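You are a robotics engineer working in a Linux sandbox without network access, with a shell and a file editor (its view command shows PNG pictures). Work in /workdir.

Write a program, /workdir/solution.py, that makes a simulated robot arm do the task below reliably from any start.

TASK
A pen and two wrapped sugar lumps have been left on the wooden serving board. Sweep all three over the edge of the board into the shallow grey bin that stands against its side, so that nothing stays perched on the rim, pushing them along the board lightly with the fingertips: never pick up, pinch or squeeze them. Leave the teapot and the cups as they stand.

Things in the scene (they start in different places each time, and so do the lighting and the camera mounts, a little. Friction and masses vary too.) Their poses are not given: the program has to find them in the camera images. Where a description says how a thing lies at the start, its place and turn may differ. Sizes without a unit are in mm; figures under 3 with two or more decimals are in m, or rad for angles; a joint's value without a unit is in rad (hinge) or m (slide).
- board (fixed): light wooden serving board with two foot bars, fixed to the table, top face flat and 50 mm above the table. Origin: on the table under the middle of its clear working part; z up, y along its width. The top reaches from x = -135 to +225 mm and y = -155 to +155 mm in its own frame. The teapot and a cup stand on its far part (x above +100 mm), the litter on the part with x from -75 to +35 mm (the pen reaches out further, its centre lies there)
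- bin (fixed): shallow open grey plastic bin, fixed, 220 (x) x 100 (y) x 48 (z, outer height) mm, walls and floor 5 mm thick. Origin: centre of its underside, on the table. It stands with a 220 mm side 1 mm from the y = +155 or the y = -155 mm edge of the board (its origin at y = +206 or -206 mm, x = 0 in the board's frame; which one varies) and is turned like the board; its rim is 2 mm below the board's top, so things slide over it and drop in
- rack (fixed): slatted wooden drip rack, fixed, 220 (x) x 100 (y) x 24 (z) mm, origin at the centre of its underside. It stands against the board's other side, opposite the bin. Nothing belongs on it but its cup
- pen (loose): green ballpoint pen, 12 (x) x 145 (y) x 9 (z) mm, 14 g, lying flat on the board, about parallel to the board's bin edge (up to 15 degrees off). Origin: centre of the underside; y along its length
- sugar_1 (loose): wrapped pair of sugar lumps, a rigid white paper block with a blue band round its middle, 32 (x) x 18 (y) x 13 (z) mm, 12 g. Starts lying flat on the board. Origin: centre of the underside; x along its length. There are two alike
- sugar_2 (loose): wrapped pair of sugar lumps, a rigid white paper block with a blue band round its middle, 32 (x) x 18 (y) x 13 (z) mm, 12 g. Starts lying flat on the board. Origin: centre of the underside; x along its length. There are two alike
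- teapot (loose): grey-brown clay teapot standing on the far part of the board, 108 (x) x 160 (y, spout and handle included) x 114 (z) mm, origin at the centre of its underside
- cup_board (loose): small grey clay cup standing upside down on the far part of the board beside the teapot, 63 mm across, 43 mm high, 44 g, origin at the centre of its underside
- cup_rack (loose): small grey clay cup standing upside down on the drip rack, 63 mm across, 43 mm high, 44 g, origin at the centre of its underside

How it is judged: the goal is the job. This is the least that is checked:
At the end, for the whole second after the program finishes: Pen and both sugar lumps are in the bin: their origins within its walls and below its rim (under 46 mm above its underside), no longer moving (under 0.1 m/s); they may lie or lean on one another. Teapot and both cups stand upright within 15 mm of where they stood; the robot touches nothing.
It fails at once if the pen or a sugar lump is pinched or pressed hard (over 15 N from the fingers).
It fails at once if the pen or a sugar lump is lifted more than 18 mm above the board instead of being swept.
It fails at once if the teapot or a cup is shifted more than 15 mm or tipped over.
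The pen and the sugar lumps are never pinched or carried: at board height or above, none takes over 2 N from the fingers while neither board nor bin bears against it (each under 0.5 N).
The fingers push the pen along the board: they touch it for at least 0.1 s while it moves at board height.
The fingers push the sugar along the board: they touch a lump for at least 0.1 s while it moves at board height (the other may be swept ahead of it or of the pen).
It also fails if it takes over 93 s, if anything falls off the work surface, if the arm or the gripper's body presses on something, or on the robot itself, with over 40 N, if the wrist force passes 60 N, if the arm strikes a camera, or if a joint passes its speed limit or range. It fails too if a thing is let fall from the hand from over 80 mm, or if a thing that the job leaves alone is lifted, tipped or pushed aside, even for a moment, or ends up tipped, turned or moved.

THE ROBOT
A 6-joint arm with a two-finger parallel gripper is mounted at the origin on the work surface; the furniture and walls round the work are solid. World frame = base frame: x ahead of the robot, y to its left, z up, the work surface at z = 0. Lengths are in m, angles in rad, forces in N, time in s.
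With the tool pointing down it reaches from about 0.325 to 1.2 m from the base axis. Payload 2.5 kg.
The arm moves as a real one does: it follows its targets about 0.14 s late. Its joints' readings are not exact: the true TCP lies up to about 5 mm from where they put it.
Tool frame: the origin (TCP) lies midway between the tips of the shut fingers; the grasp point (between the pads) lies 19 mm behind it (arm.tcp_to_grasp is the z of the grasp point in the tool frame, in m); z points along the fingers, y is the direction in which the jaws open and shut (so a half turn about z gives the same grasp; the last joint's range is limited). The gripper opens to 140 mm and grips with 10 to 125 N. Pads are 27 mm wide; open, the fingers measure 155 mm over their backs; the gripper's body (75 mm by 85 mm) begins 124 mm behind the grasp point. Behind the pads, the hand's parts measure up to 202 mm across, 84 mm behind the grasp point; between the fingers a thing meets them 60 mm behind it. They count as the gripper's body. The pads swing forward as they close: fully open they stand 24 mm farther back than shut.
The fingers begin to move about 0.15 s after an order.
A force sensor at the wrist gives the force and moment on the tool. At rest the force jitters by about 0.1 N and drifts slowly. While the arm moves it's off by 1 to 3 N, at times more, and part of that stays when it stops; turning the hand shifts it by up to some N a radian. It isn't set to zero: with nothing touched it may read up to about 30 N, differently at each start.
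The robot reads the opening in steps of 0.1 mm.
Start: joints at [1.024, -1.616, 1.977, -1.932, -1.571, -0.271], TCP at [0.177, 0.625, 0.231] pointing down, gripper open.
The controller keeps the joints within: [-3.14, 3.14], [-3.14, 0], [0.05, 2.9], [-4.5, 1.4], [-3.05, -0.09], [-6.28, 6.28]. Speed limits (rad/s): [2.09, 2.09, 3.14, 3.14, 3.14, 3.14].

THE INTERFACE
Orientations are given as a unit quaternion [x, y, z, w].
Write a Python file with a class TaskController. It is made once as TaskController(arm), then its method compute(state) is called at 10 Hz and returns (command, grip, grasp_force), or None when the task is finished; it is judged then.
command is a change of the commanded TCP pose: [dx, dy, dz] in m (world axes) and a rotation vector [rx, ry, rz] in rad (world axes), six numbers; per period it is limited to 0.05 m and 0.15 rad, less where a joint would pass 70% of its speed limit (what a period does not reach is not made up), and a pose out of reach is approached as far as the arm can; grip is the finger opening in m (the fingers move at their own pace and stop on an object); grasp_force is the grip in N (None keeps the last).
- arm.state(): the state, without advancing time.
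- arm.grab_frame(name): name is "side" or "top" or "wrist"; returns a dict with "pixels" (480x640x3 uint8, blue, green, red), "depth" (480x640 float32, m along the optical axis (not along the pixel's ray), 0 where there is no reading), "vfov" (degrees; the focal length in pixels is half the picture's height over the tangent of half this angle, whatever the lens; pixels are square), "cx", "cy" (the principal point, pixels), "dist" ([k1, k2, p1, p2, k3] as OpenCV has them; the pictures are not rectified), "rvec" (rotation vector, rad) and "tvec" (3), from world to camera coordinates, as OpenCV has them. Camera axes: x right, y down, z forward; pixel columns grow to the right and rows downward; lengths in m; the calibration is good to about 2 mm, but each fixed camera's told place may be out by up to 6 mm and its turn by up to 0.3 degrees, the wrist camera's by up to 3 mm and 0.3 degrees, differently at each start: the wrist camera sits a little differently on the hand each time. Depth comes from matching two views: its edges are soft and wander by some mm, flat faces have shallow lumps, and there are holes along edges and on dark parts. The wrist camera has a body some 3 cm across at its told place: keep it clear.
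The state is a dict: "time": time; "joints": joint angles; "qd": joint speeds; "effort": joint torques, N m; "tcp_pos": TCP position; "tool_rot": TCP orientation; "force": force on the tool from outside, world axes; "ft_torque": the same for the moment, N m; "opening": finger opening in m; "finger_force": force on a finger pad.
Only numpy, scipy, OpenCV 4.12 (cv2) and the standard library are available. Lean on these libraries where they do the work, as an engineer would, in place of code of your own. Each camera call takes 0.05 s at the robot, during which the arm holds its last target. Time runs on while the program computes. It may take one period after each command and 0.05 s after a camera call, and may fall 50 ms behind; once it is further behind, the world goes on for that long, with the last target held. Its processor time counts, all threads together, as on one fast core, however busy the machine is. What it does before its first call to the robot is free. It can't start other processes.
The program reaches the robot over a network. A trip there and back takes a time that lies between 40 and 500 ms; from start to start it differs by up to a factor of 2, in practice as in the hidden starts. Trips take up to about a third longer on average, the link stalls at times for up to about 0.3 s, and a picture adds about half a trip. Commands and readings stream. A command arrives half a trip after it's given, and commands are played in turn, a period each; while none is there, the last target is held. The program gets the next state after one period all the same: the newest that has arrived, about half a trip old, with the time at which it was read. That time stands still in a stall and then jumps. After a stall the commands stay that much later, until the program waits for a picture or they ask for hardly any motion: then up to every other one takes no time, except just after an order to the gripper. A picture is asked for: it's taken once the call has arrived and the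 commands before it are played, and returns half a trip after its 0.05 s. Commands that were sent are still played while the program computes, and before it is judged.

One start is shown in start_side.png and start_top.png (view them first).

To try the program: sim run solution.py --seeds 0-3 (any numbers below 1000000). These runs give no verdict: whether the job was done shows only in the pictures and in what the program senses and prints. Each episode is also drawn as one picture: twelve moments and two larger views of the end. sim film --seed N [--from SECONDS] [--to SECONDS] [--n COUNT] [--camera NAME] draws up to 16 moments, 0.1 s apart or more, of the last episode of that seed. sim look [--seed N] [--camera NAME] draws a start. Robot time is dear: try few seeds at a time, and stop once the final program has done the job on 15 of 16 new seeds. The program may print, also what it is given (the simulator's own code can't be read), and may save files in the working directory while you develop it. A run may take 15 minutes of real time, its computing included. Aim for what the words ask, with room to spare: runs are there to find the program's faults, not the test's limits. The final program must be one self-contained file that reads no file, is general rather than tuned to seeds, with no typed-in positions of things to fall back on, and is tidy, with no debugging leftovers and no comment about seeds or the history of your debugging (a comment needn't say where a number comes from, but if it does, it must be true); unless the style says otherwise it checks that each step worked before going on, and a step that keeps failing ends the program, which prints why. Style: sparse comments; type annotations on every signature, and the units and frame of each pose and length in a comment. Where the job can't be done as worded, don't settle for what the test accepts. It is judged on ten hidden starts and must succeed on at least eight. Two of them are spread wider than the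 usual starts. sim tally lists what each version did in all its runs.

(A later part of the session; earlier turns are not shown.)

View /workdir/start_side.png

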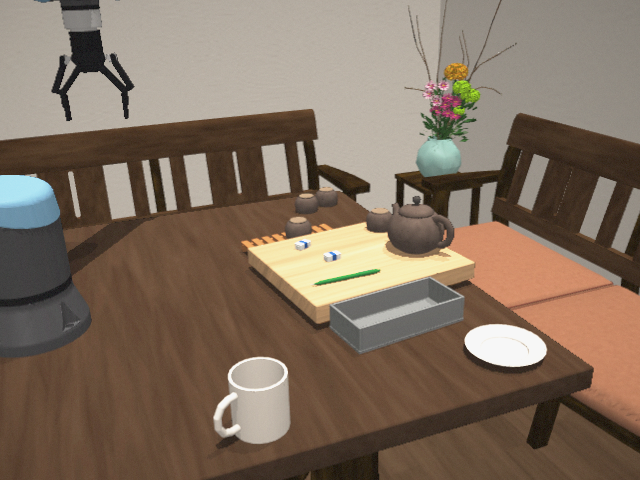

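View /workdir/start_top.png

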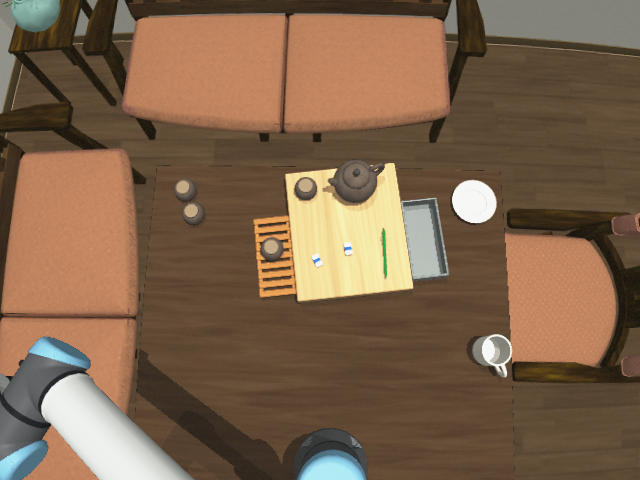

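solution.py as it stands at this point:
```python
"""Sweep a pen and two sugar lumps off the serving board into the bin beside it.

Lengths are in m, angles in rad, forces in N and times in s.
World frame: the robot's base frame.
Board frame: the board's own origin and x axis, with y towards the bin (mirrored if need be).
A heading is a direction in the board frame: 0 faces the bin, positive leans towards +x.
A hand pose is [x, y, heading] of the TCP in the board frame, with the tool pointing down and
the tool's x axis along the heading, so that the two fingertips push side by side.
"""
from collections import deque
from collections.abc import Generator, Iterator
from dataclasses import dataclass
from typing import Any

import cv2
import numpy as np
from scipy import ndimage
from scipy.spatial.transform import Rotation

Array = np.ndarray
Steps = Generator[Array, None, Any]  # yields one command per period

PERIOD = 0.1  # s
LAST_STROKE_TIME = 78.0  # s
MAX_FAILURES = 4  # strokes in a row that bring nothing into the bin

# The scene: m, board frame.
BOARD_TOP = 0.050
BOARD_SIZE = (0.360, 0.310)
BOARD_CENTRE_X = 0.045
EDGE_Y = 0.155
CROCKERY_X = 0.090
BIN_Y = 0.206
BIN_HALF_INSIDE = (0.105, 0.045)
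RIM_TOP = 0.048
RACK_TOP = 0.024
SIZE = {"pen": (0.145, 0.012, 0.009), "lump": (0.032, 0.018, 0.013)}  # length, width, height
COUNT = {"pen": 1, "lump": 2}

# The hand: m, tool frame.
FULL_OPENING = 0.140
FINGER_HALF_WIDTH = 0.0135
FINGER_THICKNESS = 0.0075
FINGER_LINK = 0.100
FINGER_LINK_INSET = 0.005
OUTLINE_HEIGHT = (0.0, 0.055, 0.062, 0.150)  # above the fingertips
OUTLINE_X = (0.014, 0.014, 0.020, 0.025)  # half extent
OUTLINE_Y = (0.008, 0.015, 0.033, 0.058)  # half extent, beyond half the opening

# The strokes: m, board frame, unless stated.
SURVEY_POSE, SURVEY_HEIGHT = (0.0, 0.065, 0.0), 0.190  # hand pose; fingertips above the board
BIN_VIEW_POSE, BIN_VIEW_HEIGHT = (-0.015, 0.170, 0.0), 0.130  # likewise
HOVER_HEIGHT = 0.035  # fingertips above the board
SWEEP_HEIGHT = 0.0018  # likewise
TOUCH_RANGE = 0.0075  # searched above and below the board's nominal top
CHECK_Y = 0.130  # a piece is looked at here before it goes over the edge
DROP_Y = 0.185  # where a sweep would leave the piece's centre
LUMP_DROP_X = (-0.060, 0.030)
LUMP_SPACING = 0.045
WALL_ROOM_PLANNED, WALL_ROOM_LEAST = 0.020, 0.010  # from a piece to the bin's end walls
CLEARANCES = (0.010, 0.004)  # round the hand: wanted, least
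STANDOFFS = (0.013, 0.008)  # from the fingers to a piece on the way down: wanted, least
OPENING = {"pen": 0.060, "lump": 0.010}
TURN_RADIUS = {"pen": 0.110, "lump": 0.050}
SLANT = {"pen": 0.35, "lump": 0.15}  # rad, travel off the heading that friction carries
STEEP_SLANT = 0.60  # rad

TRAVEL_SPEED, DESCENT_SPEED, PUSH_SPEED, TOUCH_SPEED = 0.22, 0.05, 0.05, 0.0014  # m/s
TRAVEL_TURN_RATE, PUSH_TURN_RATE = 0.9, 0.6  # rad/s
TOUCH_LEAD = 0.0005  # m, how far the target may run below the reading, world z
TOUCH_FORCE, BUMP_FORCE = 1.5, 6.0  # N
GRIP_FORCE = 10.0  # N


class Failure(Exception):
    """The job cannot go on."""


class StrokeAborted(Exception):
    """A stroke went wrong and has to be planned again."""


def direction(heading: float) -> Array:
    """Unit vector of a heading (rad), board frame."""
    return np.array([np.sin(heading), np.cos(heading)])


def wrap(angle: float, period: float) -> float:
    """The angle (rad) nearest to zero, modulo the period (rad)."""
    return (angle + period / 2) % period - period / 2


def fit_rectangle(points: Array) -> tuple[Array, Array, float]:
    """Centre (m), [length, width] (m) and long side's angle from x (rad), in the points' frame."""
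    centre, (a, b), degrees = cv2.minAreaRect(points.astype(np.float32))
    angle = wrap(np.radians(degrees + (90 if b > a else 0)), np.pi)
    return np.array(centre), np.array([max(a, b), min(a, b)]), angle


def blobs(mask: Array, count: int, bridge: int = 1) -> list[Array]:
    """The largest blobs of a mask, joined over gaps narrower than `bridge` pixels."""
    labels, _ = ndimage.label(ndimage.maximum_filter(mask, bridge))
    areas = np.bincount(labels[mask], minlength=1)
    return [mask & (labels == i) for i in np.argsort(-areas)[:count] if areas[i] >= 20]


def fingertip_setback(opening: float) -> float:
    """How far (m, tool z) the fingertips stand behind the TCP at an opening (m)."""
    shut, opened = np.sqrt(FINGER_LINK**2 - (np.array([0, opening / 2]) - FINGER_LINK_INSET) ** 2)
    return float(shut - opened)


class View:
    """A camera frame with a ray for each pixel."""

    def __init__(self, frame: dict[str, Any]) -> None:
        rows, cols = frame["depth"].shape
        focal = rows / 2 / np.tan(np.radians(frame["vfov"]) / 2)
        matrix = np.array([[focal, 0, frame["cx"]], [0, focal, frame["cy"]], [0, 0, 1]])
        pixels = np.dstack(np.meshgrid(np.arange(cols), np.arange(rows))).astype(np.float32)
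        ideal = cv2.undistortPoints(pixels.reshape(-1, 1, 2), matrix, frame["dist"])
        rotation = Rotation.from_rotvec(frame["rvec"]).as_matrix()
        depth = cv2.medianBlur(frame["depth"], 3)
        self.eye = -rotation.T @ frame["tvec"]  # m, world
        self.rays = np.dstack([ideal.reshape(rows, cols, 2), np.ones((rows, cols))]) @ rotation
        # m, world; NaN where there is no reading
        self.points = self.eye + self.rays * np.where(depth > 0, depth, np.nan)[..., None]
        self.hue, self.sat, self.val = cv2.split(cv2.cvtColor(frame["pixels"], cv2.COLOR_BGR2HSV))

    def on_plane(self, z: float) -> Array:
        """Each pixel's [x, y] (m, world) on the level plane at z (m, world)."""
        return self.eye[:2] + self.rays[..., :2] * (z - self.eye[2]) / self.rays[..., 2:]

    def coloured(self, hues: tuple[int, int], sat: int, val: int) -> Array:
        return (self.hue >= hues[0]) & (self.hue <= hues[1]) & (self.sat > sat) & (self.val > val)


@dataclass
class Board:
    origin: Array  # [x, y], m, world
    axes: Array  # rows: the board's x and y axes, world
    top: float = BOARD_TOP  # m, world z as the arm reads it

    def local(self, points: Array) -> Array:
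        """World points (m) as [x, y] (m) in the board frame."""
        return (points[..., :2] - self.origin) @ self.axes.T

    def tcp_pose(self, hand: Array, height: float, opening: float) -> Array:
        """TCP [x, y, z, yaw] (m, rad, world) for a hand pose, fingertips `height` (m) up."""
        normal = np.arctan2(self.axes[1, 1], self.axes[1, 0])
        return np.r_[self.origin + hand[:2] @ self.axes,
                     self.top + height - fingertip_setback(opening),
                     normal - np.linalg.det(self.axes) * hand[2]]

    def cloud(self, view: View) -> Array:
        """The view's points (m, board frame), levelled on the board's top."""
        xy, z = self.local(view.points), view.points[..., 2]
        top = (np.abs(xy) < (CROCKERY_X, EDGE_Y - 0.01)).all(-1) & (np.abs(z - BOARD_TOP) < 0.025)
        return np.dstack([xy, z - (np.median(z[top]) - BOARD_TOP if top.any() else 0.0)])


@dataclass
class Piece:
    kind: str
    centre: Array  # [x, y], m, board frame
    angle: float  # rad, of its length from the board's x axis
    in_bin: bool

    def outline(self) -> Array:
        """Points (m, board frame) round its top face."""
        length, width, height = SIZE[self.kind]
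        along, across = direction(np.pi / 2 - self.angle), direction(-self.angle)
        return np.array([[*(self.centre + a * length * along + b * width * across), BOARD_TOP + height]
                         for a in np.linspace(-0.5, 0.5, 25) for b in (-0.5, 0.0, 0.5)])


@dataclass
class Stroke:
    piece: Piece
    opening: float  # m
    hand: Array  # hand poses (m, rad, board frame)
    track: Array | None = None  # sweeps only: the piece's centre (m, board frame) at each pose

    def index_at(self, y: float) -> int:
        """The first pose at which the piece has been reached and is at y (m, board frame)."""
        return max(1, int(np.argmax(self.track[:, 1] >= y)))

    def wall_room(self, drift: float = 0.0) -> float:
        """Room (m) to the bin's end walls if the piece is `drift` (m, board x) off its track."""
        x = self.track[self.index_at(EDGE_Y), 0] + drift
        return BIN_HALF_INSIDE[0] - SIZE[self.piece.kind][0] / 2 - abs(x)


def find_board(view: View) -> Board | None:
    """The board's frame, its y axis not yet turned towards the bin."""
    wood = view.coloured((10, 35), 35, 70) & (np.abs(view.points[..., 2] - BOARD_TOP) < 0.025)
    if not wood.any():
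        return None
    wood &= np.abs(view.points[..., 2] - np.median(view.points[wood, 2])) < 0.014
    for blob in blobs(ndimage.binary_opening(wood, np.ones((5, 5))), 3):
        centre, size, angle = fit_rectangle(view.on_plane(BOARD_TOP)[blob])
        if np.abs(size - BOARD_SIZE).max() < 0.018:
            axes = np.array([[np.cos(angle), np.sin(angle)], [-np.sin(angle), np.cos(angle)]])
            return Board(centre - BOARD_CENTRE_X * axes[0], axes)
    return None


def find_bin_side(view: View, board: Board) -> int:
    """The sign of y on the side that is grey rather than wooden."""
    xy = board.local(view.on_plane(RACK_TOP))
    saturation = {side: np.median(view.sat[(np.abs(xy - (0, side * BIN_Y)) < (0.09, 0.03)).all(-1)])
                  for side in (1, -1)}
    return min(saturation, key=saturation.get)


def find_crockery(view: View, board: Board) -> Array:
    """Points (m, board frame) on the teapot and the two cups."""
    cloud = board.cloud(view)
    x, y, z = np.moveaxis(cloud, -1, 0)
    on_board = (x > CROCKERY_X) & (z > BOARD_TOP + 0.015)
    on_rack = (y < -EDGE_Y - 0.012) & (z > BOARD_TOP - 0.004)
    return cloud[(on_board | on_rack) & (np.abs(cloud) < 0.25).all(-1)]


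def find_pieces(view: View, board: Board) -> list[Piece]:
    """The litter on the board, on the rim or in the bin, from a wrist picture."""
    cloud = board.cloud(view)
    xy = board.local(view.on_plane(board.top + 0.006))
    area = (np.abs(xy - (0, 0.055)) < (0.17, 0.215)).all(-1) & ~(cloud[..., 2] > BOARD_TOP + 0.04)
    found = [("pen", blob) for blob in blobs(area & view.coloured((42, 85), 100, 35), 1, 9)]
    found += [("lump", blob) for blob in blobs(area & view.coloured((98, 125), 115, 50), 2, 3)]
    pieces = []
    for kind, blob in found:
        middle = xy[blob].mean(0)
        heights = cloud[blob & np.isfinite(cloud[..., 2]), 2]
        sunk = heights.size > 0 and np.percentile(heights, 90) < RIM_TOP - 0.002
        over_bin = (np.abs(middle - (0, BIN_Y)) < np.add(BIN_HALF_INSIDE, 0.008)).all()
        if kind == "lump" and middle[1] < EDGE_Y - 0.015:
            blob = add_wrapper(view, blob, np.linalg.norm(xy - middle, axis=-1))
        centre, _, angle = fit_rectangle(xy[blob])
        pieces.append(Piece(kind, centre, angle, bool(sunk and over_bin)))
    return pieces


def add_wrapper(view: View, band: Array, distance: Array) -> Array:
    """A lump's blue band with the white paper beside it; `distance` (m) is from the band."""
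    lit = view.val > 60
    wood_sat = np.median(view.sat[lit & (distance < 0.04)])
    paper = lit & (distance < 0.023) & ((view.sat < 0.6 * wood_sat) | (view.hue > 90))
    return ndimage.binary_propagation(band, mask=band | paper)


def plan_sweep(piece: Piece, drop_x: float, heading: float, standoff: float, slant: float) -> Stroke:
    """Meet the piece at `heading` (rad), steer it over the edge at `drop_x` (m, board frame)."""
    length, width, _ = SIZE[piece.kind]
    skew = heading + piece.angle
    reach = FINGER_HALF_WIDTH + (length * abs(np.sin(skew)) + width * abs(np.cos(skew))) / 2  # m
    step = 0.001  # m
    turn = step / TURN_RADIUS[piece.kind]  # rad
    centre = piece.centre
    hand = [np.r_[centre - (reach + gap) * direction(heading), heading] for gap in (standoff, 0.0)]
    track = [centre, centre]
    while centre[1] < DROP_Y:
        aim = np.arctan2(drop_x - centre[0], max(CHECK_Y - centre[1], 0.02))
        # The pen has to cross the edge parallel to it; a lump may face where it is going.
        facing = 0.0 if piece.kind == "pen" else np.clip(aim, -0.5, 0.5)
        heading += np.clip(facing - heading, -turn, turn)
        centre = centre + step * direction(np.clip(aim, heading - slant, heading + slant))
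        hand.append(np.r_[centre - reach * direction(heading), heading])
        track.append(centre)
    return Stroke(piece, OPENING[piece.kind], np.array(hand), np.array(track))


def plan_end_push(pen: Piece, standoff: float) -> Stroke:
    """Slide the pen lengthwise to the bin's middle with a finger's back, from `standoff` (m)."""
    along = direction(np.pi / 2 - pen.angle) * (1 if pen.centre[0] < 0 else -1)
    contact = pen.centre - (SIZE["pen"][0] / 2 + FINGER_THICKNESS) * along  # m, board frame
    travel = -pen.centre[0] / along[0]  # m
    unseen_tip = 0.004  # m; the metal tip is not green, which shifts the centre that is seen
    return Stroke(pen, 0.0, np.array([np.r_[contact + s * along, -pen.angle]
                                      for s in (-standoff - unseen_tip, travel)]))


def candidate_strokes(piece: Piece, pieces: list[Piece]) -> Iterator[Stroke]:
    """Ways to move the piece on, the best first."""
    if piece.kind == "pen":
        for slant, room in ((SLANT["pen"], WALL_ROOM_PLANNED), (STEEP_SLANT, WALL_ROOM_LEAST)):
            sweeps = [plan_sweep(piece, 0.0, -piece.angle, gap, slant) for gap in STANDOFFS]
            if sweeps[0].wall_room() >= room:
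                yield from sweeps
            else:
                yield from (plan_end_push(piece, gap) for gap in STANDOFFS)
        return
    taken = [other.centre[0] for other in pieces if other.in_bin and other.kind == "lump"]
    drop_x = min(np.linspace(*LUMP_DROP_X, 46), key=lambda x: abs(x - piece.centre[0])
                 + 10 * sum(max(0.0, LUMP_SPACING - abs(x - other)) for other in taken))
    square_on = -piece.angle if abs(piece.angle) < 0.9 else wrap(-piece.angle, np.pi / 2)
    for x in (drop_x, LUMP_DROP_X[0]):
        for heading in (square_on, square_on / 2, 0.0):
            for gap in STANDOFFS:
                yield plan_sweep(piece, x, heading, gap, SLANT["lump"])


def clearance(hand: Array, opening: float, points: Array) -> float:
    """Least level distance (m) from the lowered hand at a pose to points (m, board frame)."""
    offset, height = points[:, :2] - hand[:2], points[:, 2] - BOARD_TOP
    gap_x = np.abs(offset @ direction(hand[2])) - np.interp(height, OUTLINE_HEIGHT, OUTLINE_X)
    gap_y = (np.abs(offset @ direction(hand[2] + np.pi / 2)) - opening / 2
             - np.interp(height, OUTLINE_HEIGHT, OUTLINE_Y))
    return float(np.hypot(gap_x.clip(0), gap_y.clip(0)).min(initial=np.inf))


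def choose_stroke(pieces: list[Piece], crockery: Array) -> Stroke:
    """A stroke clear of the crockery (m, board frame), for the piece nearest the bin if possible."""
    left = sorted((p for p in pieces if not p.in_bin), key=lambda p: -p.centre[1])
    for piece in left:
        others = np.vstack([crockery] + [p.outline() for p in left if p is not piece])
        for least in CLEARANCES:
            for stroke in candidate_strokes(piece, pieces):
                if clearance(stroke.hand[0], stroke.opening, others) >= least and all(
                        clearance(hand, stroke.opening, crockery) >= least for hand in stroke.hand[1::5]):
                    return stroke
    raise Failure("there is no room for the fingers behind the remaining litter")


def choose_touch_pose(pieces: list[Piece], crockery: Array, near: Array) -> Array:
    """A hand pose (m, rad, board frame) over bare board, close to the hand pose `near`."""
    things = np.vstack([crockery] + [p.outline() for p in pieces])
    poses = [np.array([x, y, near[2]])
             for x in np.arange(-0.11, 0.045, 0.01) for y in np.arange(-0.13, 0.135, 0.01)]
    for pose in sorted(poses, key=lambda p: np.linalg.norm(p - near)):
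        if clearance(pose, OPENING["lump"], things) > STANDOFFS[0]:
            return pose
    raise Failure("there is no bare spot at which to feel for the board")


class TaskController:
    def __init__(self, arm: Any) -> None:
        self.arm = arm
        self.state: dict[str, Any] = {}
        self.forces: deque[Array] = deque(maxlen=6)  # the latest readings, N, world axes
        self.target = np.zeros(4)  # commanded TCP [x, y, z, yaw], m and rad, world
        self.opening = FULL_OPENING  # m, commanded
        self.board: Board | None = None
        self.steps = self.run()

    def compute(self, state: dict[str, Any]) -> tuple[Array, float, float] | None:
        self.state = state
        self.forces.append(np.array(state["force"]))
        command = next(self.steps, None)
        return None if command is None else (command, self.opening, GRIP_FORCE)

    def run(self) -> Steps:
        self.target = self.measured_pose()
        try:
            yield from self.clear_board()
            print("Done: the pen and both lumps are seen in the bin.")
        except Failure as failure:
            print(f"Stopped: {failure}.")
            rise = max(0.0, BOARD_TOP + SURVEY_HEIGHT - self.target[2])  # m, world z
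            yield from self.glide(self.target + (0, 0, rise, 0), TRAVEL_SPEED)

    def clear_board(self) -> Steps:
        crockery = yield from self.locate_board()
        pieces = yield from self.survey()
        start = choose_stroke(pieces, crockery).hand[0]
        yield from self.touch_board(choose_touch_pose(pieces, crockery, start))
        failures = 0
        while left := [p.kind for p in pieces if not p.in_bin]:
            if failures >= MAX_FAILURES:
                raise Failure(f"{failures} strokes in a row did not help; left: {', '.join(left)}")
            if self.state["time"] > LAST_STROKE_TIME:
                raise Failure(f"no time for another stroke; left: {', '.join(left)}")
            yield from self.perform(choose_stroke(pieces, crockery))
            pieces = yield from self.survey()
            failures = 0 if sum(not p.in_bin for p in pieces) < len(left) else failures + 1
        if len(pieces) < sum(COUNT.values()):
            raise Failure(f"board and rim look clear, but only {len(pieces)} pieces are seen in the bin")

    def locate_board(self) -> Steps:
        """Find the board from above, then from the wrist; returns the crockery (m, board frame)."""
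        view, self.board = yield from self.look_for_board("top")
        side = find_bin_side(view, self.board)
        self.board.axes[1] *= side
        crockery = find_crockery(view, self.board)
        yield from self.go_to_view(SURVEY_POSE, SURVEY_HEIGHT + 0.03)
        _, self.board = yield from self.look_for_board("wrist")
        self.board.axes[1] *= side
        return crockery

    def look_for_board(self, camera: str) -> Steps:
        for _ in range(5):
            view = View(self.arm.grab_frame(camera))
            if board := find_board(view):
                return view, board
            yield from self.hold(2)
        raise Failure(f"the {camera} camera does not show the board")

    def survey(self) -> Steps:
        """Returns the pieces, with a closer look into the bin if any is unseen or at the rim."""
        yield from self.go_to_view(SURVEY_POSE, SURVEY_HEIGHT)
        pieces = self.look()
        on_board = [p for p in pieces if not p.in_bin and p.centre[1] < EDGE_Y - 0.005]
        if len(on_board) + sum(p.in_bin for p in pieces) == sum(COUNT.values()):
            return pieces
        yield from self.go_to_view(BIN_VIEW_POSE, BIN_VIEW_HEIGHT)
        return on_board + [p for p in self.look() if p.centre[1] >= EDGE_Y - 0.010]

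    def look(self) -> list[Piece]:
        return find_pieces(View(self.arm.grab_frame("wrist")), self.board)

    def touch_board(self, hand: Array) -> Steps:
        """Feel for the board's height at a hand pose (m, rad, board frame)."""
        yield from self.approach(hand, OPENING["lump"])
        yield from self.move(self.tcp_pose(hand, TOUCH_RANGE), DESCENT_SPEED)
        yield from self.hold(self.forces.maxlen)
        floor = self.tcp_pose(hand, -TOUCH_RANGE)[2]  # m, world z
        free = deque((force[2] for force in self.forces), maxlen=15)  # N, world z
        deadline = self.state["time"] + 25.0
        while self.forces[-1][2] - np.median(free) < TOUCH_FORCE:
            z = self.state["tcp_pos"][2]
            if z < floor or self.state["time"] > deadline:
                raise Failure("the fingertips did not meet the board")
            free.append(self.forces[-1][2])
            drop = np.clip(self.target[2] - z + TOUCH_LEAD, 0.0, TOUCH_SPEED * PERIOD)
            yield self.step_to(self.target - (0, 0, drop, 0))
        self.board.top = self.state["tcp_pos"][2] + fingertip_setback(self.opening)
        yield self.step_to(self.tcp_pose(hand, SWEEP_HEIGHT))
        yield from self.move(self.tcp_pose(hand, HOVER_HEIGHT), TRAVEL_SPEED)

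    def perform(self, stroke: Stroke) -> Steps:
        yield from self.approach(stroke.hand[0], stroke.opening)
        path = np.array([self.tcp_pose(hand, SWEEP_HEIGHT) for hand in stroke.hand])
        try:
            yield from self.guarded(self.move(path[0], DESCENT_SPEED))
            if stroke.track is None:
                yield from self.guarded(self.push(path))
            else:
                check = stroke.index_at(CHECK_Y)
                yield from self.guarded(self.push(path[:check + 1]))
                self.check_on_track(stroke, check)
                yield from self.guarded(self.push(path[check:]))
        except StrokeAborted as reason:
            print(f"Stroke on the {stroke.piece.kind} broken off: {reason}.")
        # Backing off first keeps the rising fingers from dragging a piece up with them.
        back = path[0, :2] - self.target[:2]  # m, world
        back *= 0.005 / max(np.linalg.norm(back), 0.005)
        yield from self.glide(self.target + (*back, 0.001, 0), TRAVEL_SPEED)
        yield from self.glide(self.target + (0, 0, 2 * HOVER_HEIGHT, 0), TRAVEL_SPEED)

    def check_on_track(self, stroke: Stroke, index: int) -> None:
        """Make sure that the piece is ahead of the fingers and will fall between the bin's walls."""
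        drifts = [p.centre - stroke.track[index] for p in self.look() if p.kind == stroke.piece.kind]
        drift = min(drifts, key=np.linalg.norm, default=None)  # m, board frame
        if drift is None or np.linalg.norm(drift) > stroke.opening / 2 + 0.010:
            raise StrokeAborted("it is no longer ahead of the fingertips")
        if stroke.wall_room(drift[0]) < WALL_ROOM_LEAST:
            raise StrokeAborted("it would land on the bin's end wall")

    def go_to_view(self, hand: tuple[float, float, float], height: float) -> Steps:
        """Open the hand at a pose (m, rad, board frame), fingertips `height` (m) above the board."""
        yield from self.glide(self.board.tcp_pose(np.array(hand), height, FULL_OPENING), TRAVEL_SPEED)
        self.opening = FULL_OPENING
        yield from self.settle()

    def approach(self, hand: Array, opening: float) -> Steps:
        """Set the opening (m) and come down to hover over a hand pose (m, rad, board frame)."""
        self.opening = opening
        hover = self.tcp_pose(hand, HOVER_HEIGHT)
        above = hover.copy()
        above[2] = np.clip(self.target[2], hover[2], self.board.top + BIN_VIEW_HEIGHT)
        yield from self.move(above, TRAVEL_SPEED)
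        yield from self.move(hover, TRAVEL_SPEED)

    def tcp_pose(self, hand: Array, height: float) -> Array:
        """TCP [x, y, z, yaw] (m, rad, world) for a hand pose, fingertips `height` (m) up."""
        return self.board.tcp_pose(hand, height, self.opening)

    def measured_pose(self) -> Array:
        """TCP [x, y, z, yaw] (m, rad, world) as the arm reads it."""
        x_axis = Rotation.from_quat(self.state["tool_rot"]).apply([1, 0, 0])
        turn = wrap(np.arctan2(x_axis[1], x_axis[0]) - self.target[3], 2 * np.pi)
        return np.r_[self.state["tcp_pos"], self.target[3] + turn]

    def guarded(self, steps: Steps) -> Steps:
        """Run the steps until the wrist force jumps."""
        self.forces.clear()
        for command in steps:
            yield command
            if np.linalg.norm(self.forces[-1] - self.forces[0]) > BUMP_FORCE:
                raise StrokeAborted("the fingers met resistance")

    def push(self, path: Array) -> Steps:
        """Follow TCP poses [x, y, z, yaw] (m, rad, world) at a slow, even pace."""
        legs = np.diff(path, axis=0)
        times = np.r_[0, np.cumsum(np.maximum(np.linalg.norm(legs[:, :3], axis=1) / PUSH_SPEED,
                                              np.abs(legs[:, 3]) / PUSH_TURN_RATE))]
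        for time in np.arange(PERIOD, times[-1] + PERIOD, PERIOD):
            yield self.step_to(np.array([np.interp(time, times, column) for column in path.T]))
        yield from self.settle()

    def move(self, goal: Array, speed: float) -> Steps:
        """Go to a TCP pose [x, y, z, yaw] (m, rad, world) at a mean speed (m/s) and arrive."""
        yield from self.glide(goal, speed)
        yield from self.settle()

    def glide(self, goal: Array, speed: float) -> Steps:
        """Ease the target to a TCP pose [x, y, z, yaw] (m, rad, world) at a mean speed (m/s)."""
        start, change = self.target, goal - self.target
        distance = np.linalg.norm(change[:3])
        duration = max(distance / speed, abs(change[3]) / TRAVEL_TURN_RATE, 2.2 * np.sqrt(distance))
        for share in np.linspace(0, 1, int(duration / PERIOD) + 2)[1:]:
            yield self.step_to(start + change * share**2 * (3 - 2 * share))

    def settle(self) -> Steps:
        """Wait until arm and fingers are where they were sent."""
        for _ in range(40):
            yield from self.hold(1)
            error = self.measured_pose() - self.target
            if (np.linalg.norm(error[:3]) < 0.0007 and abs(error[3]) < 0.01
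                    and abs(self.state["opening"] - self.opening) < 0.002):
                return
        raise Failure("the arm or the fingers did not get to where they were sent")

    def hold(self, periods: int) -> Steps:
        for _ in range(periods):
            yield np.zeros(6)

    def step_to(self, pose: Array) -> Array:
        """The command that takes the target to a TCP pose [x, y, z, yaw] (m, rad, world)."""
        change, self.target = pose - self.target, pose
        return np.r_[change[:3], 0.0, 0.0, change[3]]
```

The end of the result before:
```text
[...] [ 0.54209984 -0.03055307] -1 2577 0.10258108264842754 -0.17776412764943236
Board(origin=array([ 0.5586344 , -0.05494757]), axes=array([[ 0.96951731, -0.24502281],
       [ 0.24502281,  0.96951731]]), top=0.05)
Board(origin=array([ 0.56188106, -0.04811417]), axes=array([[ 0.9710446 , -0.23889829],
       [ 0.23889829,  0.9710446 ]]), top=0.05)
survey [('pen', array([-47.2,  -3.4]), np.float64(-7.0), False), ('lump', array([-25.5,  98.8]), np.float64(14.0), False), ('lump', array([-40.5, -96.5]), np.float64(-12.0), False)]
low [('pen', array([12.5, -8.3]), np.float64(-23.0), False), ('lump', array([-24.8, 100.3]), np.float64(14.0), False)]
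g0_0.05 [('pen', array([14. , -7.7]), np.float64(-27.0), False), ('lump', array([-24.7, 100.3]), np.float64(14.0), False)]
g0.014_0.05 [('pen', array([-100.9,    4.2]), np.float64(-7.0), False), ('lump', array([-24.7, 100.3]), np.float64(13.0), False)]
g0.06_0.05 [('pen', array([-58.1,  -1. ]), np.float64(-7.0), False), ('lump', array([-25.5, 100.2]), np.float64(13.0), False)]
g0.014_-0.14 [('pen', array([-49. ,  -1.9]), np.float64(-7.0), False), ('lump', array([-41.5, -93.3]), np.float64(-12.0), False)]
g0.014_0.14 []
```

```bash
cd /workdir; sim run dbg.py --seeds 16-18
```

```text
seed 16: ran (47.35 s, 0.49 s of it while the program computed)
  peaks (forces smoothed over 0.04 s; joint_speed as a share of its limit): {'wrist_N': 7.9, 'joint_speed': 0.41}
  printed:
     board (array([ 0.5034, -0.1132]), np.float64(-4.6))
     board (array([ 0.5089, -0.1026]), np.float64(-4.1))
     t=5.3 pen -30 84 a-13  | lump -8 5 a1  | lump 10 -95 a-0 
     stroke pen ('expect', array([-10., 131.]), 'room 30') top 50.4 clear 69
     t=18.5 pen -12 128 a2 
       force jump 1.4
     t=22.4 pen -7 176 a5 IN | lump -8 5 a1  | lump 11 -94 a-0 
     stroke lump ('expect', array([ -8., 130.]), 'room 81') top 50.4 clear 78
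     t=28.7 pen -9 181 a5 IN | lump -7 127 a0 
       force jump 1.5
     t=32.7 pen -8 185 a5 IN | lump -5 172 a-90 IN | lump 11 -94 a-0 
     stroke lump ('expect', array([-50., 131.]), 'room 38') top 50.4 clear 41
     t=41.6 pen -18 189 a5 IN | lump -52 127 a6  | lump -13 177 a-89 IN
       force jump 1.6
     t=45.8 pen -9 185 a4 IN | lump -5 172 a-90 IN | lump -55 167 a89 IN
    Done: the pen and both lumps are seen in the bin.
     dump 22601
seed 17: ran (47.6 s, 0.55 s of it while the program computed)
  peaks (forces smoothed over 0.04 s; joint_speed as a share of its limit): {'wrist_N': 7.59, 'joint_speed': 0.43}
  printed:
     board (array([ 0.5798, -0.0071]), np.float64(-3.9))
     board (array([ 0.5891, -0.005 ]), np.float64(-4.0))
     t=5.1 pen -35 98 a-10  | lump -13 7 a0  | lump -48 -93 a35 
     stroke pen ('expect', array([-21., 131.]), 'room 20') top 50.6 clear 92
     t=18.3 pen -22 132 a2 
       force jump 1.6
     t=22.3 pen -15 182 a4 IN | lump -13 7 a0  | lump -48 -92 a34 
     stroke lump ('expect', array([-12., 131.]), 'room 77') top 50.6 clear 93
     t=28.7 pen -16 187 a4 IN | lump -13 131 a-0 
       force jump 1.6
     t=32.9 pen -15 185 a3 IN | lump -48 -92 a34  | lump -16 170 a-85 IN
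     stroke lump ('expect', array([-60., 131.]), 'room 29') top 50.6 clear 45
     t=41.8 pen -24 189 a3 IN | lump -59 131 a1  | lump -23 175 a-87 IN
       force jump 1.5
     t=46.0 pen -15 185 a2 IN | lump -16 170 a-85 IN | lump -59 168 a89 IN
    Done: the pen and both lumps are seen in the bin.
     dump 317668
seed 18: ran (46.42 s, 0.61 s of it while the program computed)
  peaks (forces smoothed over 0.04 s; joint_speed as a share of its limit): {'wrist_N': 10.3, 'joint_speed': 0.34}
  printed:
     board (array([0.5059, 0.0668]), np.float64(-11.7))
     board (array([0.5055, 0.0647]), np.float64(-12.3))
     t=4.4 pen -8 -97 a13  | lump -49 93 a9  | lump -6 5 a23 
     stroke lump ('expect', array([-50., 131.]), 'room 39') top 50.4 clear 137
     t=17.4 lump -50 127 a0  | lump -4 3 a-67 
       force jump 1.4
     t=21.6 pen -8 -97 a13  | lump -6 5 a19  | lump -42 184 a89 IN
     stroke lump ('expect', array([  3., 130.]), 'room 85') top 50.4 clear 68
     t=28.2 lump 5 127 a-2  | lump -39 187 a89 IN
       force jump 1.3
     t=32.3 pen -8 -97 a13  | lump 18 187 a78 IN | lump -42 184 a89 IN
     stroke pen ('expect', array([ -0., 131.]), 'room 32') top 50.4 clear 26
     t=40.9 pen 1 127 a-0  | lump 17 189 a76 IN | lump -39 187 a88 IN
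       force jump 1.8
     t=44.8 pen -0 168 a3 IN | lump 18 187 a78 IN | lump -42 184 a89 IN
    Done: the pen and both lumps are seen in the bin.
     dump 12012
seed 16 drawn, picture: /workdir/pics/film_10_16.png
seed 17 drawn, picture: /workdir/pics/film_10_17.png
seed 18 drawn, picture: /workdir/pics/film_10_18.png
3 run
```

View /workdir/pics/film_10_18.png

```bash
cd /workdir; cat > ends.py <<'E'
import sys,pickle
from solution import *
I=[]
for k in sys.argv[1:]:
    fr=pickle.load(open(f'data/run_{k}.pkl','rb'))
    n,f,b=fr[-1]; v=View(f); B=Board(*b); c=B.cloud(v)
    hs=[np.nanpercentile(c[m,2],90).round(3) for m in blobs(v.coloured((42,85),100,35),1,9)+blobs(v.coloured((98,125),115,50),2,3)]
    print(k,np.array(hs))
    I.append(cv2.resize(f['pixels'][10:190,170:470],None,fx=1.5,fy=1.5,interpolation=cv2.INTER_CUBIC) if abs(B.local(v.eye)[1]-.133)<.02 else cv2.resize(f['pixels'][90:330,120:520],(450,270)))
while len(I)%4: I.append(I[0]*0)
cv2.imwrite('pics/a.png',np.vstack([np.hstack(I[i:i+4]) for i in range(0,len(I),4)]))
E
python3 ends.py 22601 317668 12012
```

View /workdir/pics/a.png

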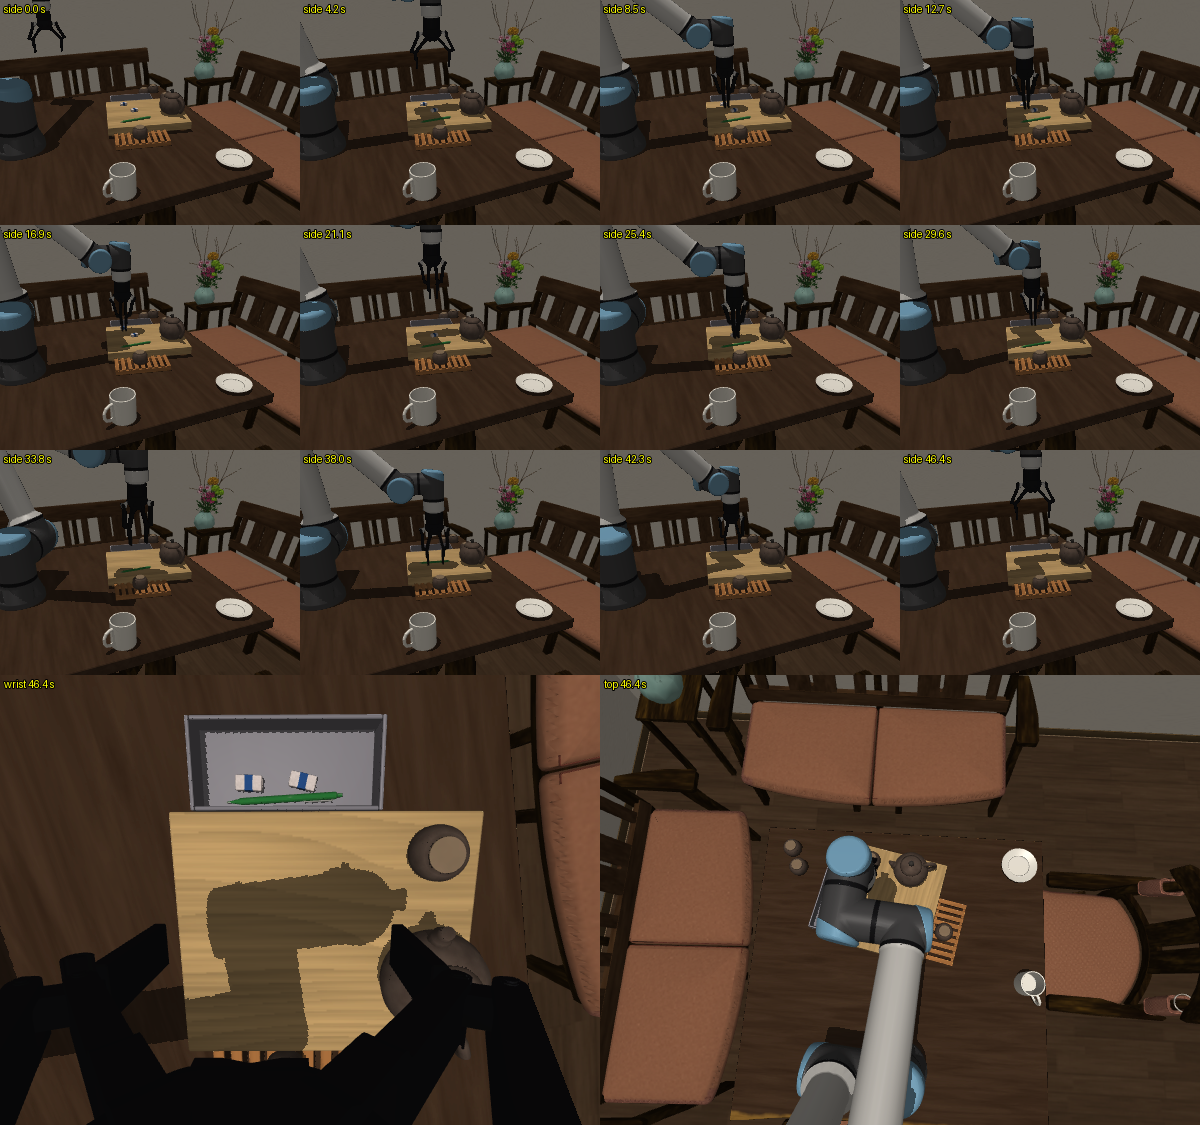

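```text
22601 [0.013 0.022 0.023]
317668 [0.013 0.023 0.03 ]
12012 [0.014 0.019 0.019]
```

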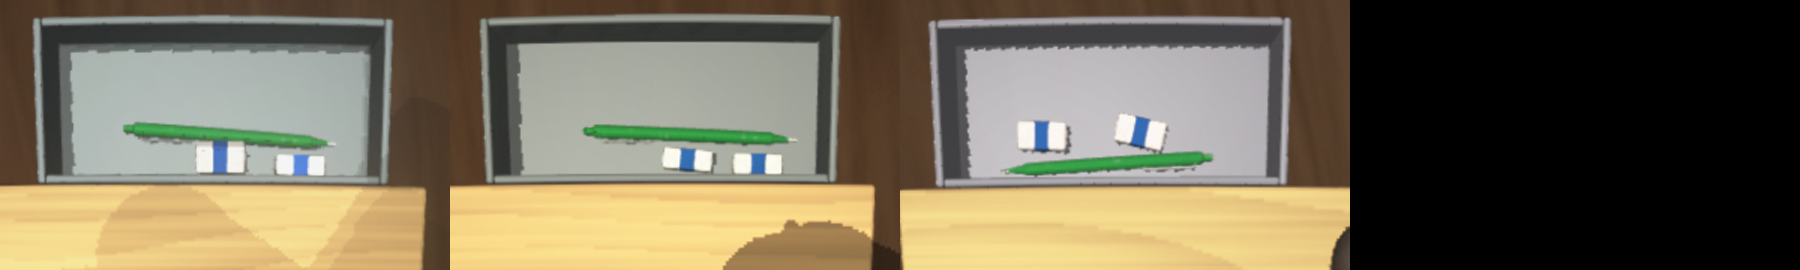

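```bash
cd /workdir; sim film --seed 18 --from 40.6 --to 42.1 --n 16 --camera wrist
(cat solution.py dbg_tail.py; echo 'SLANT["pen"]=0.02; WALL_ROOM_PLANNED=0.022') > dbg_end.py; sim run dbg_end.py --seeds 10-11
cat > col.py <<'E'
import pickle,glob
from solution import *
for fn in sorted(glob.glob('data/run_*')):
    fr=pickle.load(open(fn,'rb')); o=[]
    for n,f,b in fr[2:]:
        v=View(f);B=Board(*b);xy=B.local(v.on_plane(.05))
        bl=blobs(v.coloured((98,125),115,50),2,3); g=blobs(v.coloured((42,85),100,35),1,9)
        al=ndimage.binary_dilation(sum(bl+g)>0,iterations=5)
        bn=(abs(xy-(0,.206))<(.11,.048)).all(-1)&~al&(v.hue>40)&(v.val>35); w=(abs(xy)<(.08,.14)).all(-1)&(v.val>70)
        o.append([min([np.median(v.sat[m]) for m in bl],default=255),min([np.median(v.val[m]) for m in bl],default=255),min([np.median(v.sat[m]) for m in g],default=255),-np.percentile(v.sat[bn],99.5) if bn.any() else 0,np.percentile(v.sat[w],10),np.percentile(v.val[w],5)])
    print(fn,'bandS bandV penS -binS woodS woodV',np.min(o,0).round())
E
python3 col.py
```

```text
picture: /workdir/pics/part_0_18.png
seed 10: ran (54.28 s, 0.59 s of it while the program computed)
  peaks (forces smoothed over 0.04 s; joint_speed as a share of its limit): {'wrist_N': 9.7, 'joint_speed': 0.41}
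  printed:
     board (array([ 0.4727, -0.0257]), np.float64(-10.3))
     board (array([ 0.4772, -0.0217]), np.float64(-10.0))
     t=4.9 pen -26 0 a-10  | lump 5 94 a27  | lump 6 -85 a13 
     stroke lump ('expect', array([  3., 130.]), 'room 85') top 50.5 clear 51
     t=18.1 pen -42 5 a-11  | lump 4 128 a-2 
       force jump 1.3
     t=22.1 pen -26 1 a-10  | lump 6 -85 a13  | lump 3 181 a-90 IN
     stroke pen END top 50.5 clear 194
       force jump 1.4
     t=29.3 pen 5 -5 a-10  | lump 6 -85 a13  | lump 3 181 a-90 IN
     stroke pen ('expect', array([  4., 130.]), 'room 29') top 50.5 clear 38
     t=36.1 pen 2 129 a2  | lump 2 187 a-87 IN
       force jump 1.7
     t=40.0 pen -0 164 a-0 IN | lump 6 -85 a13  | lump 3 182 a-90 IN
     stroke lump ('expect', array([-40., 130.]), 'room 47') top 50.5 clear 49
     t=48.5 pen -9 169 a-1 IN | lump -41 128 a5  | lump -6 187 a-90 IN
       force jump 1.4
     t=52.7 pen -0 163 a0 IN | lump 3 182 a-90 IN | lump -41 193 a68 IN
    Done: the pen and both lumps are seen in the bin.
     dump 645262
seed 11: ran (54.12 s, 0.57 s of it while the program computed)
  peaks (forces smoothed over 0.04 s; joint_speed as a share of its limit): {'wrist_N': 9.68, 'joint_speed': 0.31}
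  printed:
     board (array([0.501 , 0.0981]), np.float64(-13.8))
     board (array([0.5065, 0.107 ]), np.float64(-13.3))
     t=4.9 pen -15 1 a11  | lump -16 83 a-6  | lump -1 -93 a-23 
     stroke lump ('expect', array([-16., 130.]), 'room 73') top 50.4 clear 86
     t=18.0 pen -66 -6 a28  | lump -15 127 a0 
       force jump 1.7
     t=22.2 pen -15 1 a10  | lump -1 -93 a-20  | lump -15 170 a-90 IN
     stroke pen END top 50.4 clear 165
       force jump 1.0
     t=29.2 pen 0 4 a10  | lump -1 -93 a-20  | lump -15 170 a-90 IN
     stroke pen ('expect', array([ -0., 131.]), 'room 32') top 50.4 clear 44
     t=35.7 pen 0 129 a2  | lump -14 176 a-90 IN
       force jump 1.2
     t=39.5 pen 2 212 a1 IN | lump -1 -93 a-21  | lump -15 171 a85 IN
     stroke lump ('expect', array([ 29., 130.]), 'room 59') top 50.4 clear 46
     t=48.4 pen 7 215 a1 IN | lump 26 128 a-3  | lump -10 176 a89 IN
       force jump 1.5
     t=52.5 pen 2 212 a1 IN | lump 24 170 a-89 IN | lump -15 171 a90 IN
    Done: the pen and both lumps are seen in the bin.
     dump 96460
seed 10 drawn, picture: /workdir/pics/film_12_10.png
seed 11 drawn, picture: /workdir/pics/film_12_11.png
2 run
data/run_12012.pkl bandS bandV penS -binS woodS woodV [168.  82. 158. -13. 101.  82.]
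data/run_22601.pkl bandS bandV penS -binS woodS woodV [127. 187. 128. -21.  88. 116.]
data/run_317668.pkl bandS bandV penS -binS woodS woodV [175. 109. 164. -24.  97. 104.]
data/run_645262.pkl bandS bandV penS -binS woodS woodV [178. 110. 163. -20.  98. 127.]
data/run_96460.pkl bandS bandV penS -binS woodS woodV [177. 124. 165. -24.  89. 106.]
```

View /workdir/pics/part_0_18.png

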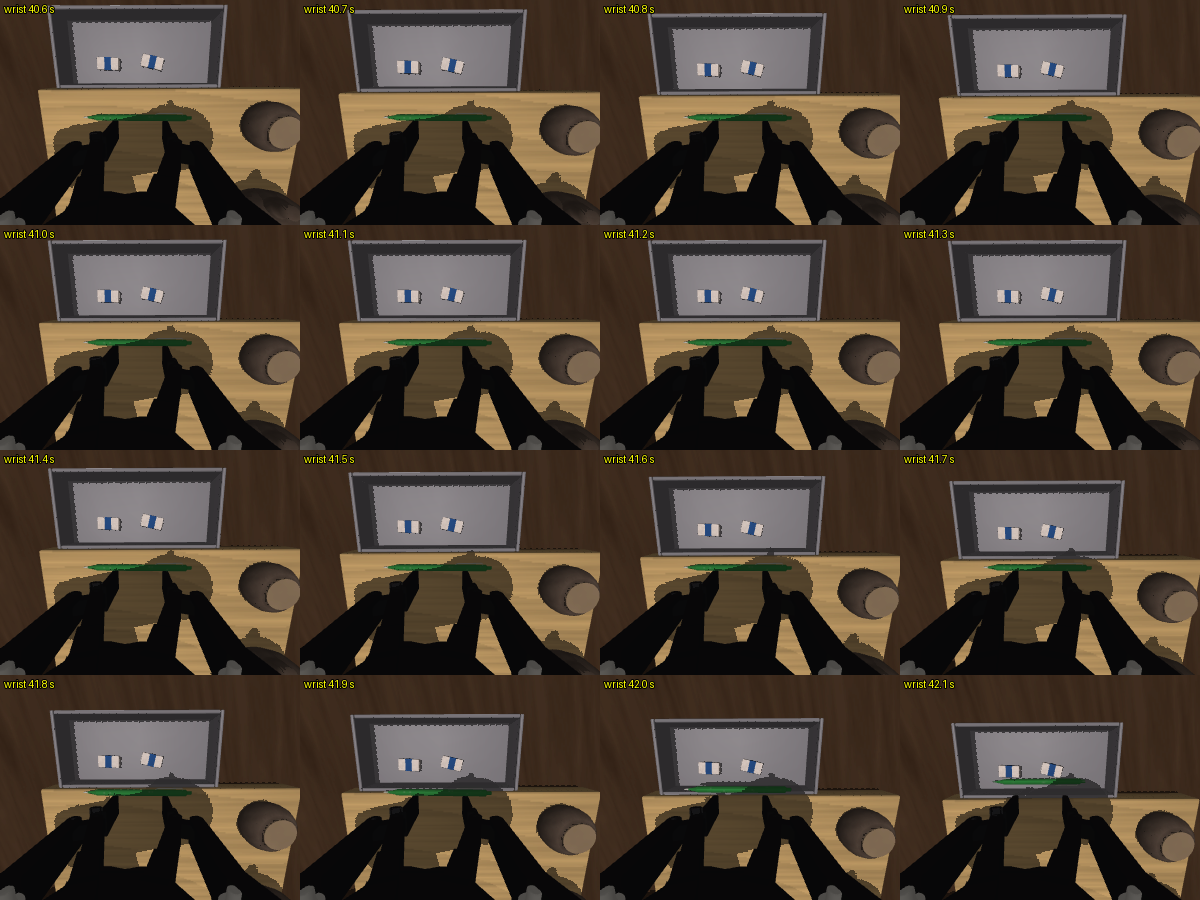

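```bash
cd /workdir; sed -i 's/coloured((42, 85), 100, 35)/coloured((42, 85), 80, 35)/; s/coloured((98, 125), 115, 50)/coloured((95, 125), 80, 45)/; s/coloured((10, 35), 35, 70)/coloured((10, 35), 40, 50)/; s/lit = view.val > 60/lit = view.val > 50/' solution.py
cat > plan_test.py <<'E'
from solution import *
import glob,pickle,time
C=[]
for f in sorted(glob.glob('data/cap*')):
    v=View(pickle.load(open(f,'rb'))['top']); b=find_board(v); s=find_bin_side(v,b); b.axes[1]*=s; C.append(find_crockery(v,b))
rng=np.random.default_rng(0); bad=0; rooms={'pen':[],'lump':[]}; ends=0; tm=0; cl=[]
for i in range(500):
    c=C[i%6]; ys=rng.permutation([-.093,0,.093])+rng.uniform(-.015,.015,3)
    ps=[Piece(k,np.array([rng.uniform(-.08,.04),y]),rng.uniform(-1,1)*(.28 if k=='pen' else 1.0),False) for k,y in zip(('pen','lump','lump'),ys)]
    try:
        choose_touch_pose(ps,c,choose_stroke(ps,c).hand[0])
        while any(not p.in_bin for p in ps):
            t=time.time();k=choose_stroke(ps,c);tm=max(tm,time.time()-t); p=k.piece
            cl.append(min(clearance(h,k.opening,c) for h in k.hand[::5]))
            if p is not max((q for q in ps if not q.in_bin),key=lambda q:q.centre[1]): print('order',[(q.kind,(q.centre*1e3).round(),round(q.angle,2)) for q in ps])
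            if k.track is None:
                a=direction(np.pi/2-p.angle); p.centre=p.centre-a*p.centre[0]/a[0]; ends+=1
            else:
                rooms[p.kind].append(k.wall_room())
                if k.wall_room()<.012: print('room',p,k.wall_room())
                p.centre=k.track[-1]; p.in_bin=True
    except Failure as e: bad+=1; print(e,i%6,[(q.kind,(q.centre*1e3).round(),round(q.angle,2)) for q in ps if not q.in_bin])
print(bad,ends,tm,{k:np.percentile(v,[0,5,50]).round(3) for k,v in rooms.items()},np.percentile(cl,[0,1,5]))
E
python3 plan_test.py
```

```text
order [('pen', array([ 0., 67.]), -0.27), ('lump', array([-22.,  11.]), -0.63), ('lump', array([ 37., -80.]), 0.8)]
room Piece(kind='lump', centre=array([-0.07857083,  0.09630329]), angle=0.8598150473273567, in_bin=False) 0.0063193236923193286
order [('pen', array([ 0., 77.]), -0.26), ('lump', array([ 4., 13.]), -0.78), ('lump', array([-74., -98.]), 0.31)]
room Piece(kind='lump', centre=array([-0.07078603,  0.10354977]), angle=0.8808752969411928, in_bin=False) 0.009325786849636891
room Piece(kind='lump', centre=array([-0.07601646,  0.09125885]), angle=0.8793288260617558, in_bin=False) 0.011721538664647077
order [('pen', array([  9., -12.]), 0.25), ('lump', array([ 20., 185.]), 0.3), ('lump', array([-16., -82.]), -0.78)]
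0 76 0.09643435478210449 {'pen': array([0.02 , 0.025, 0.032]), 'lump': array([0.006, 0.029, 0.061])} [0.0048722  0.01288421 0.02361841]
```

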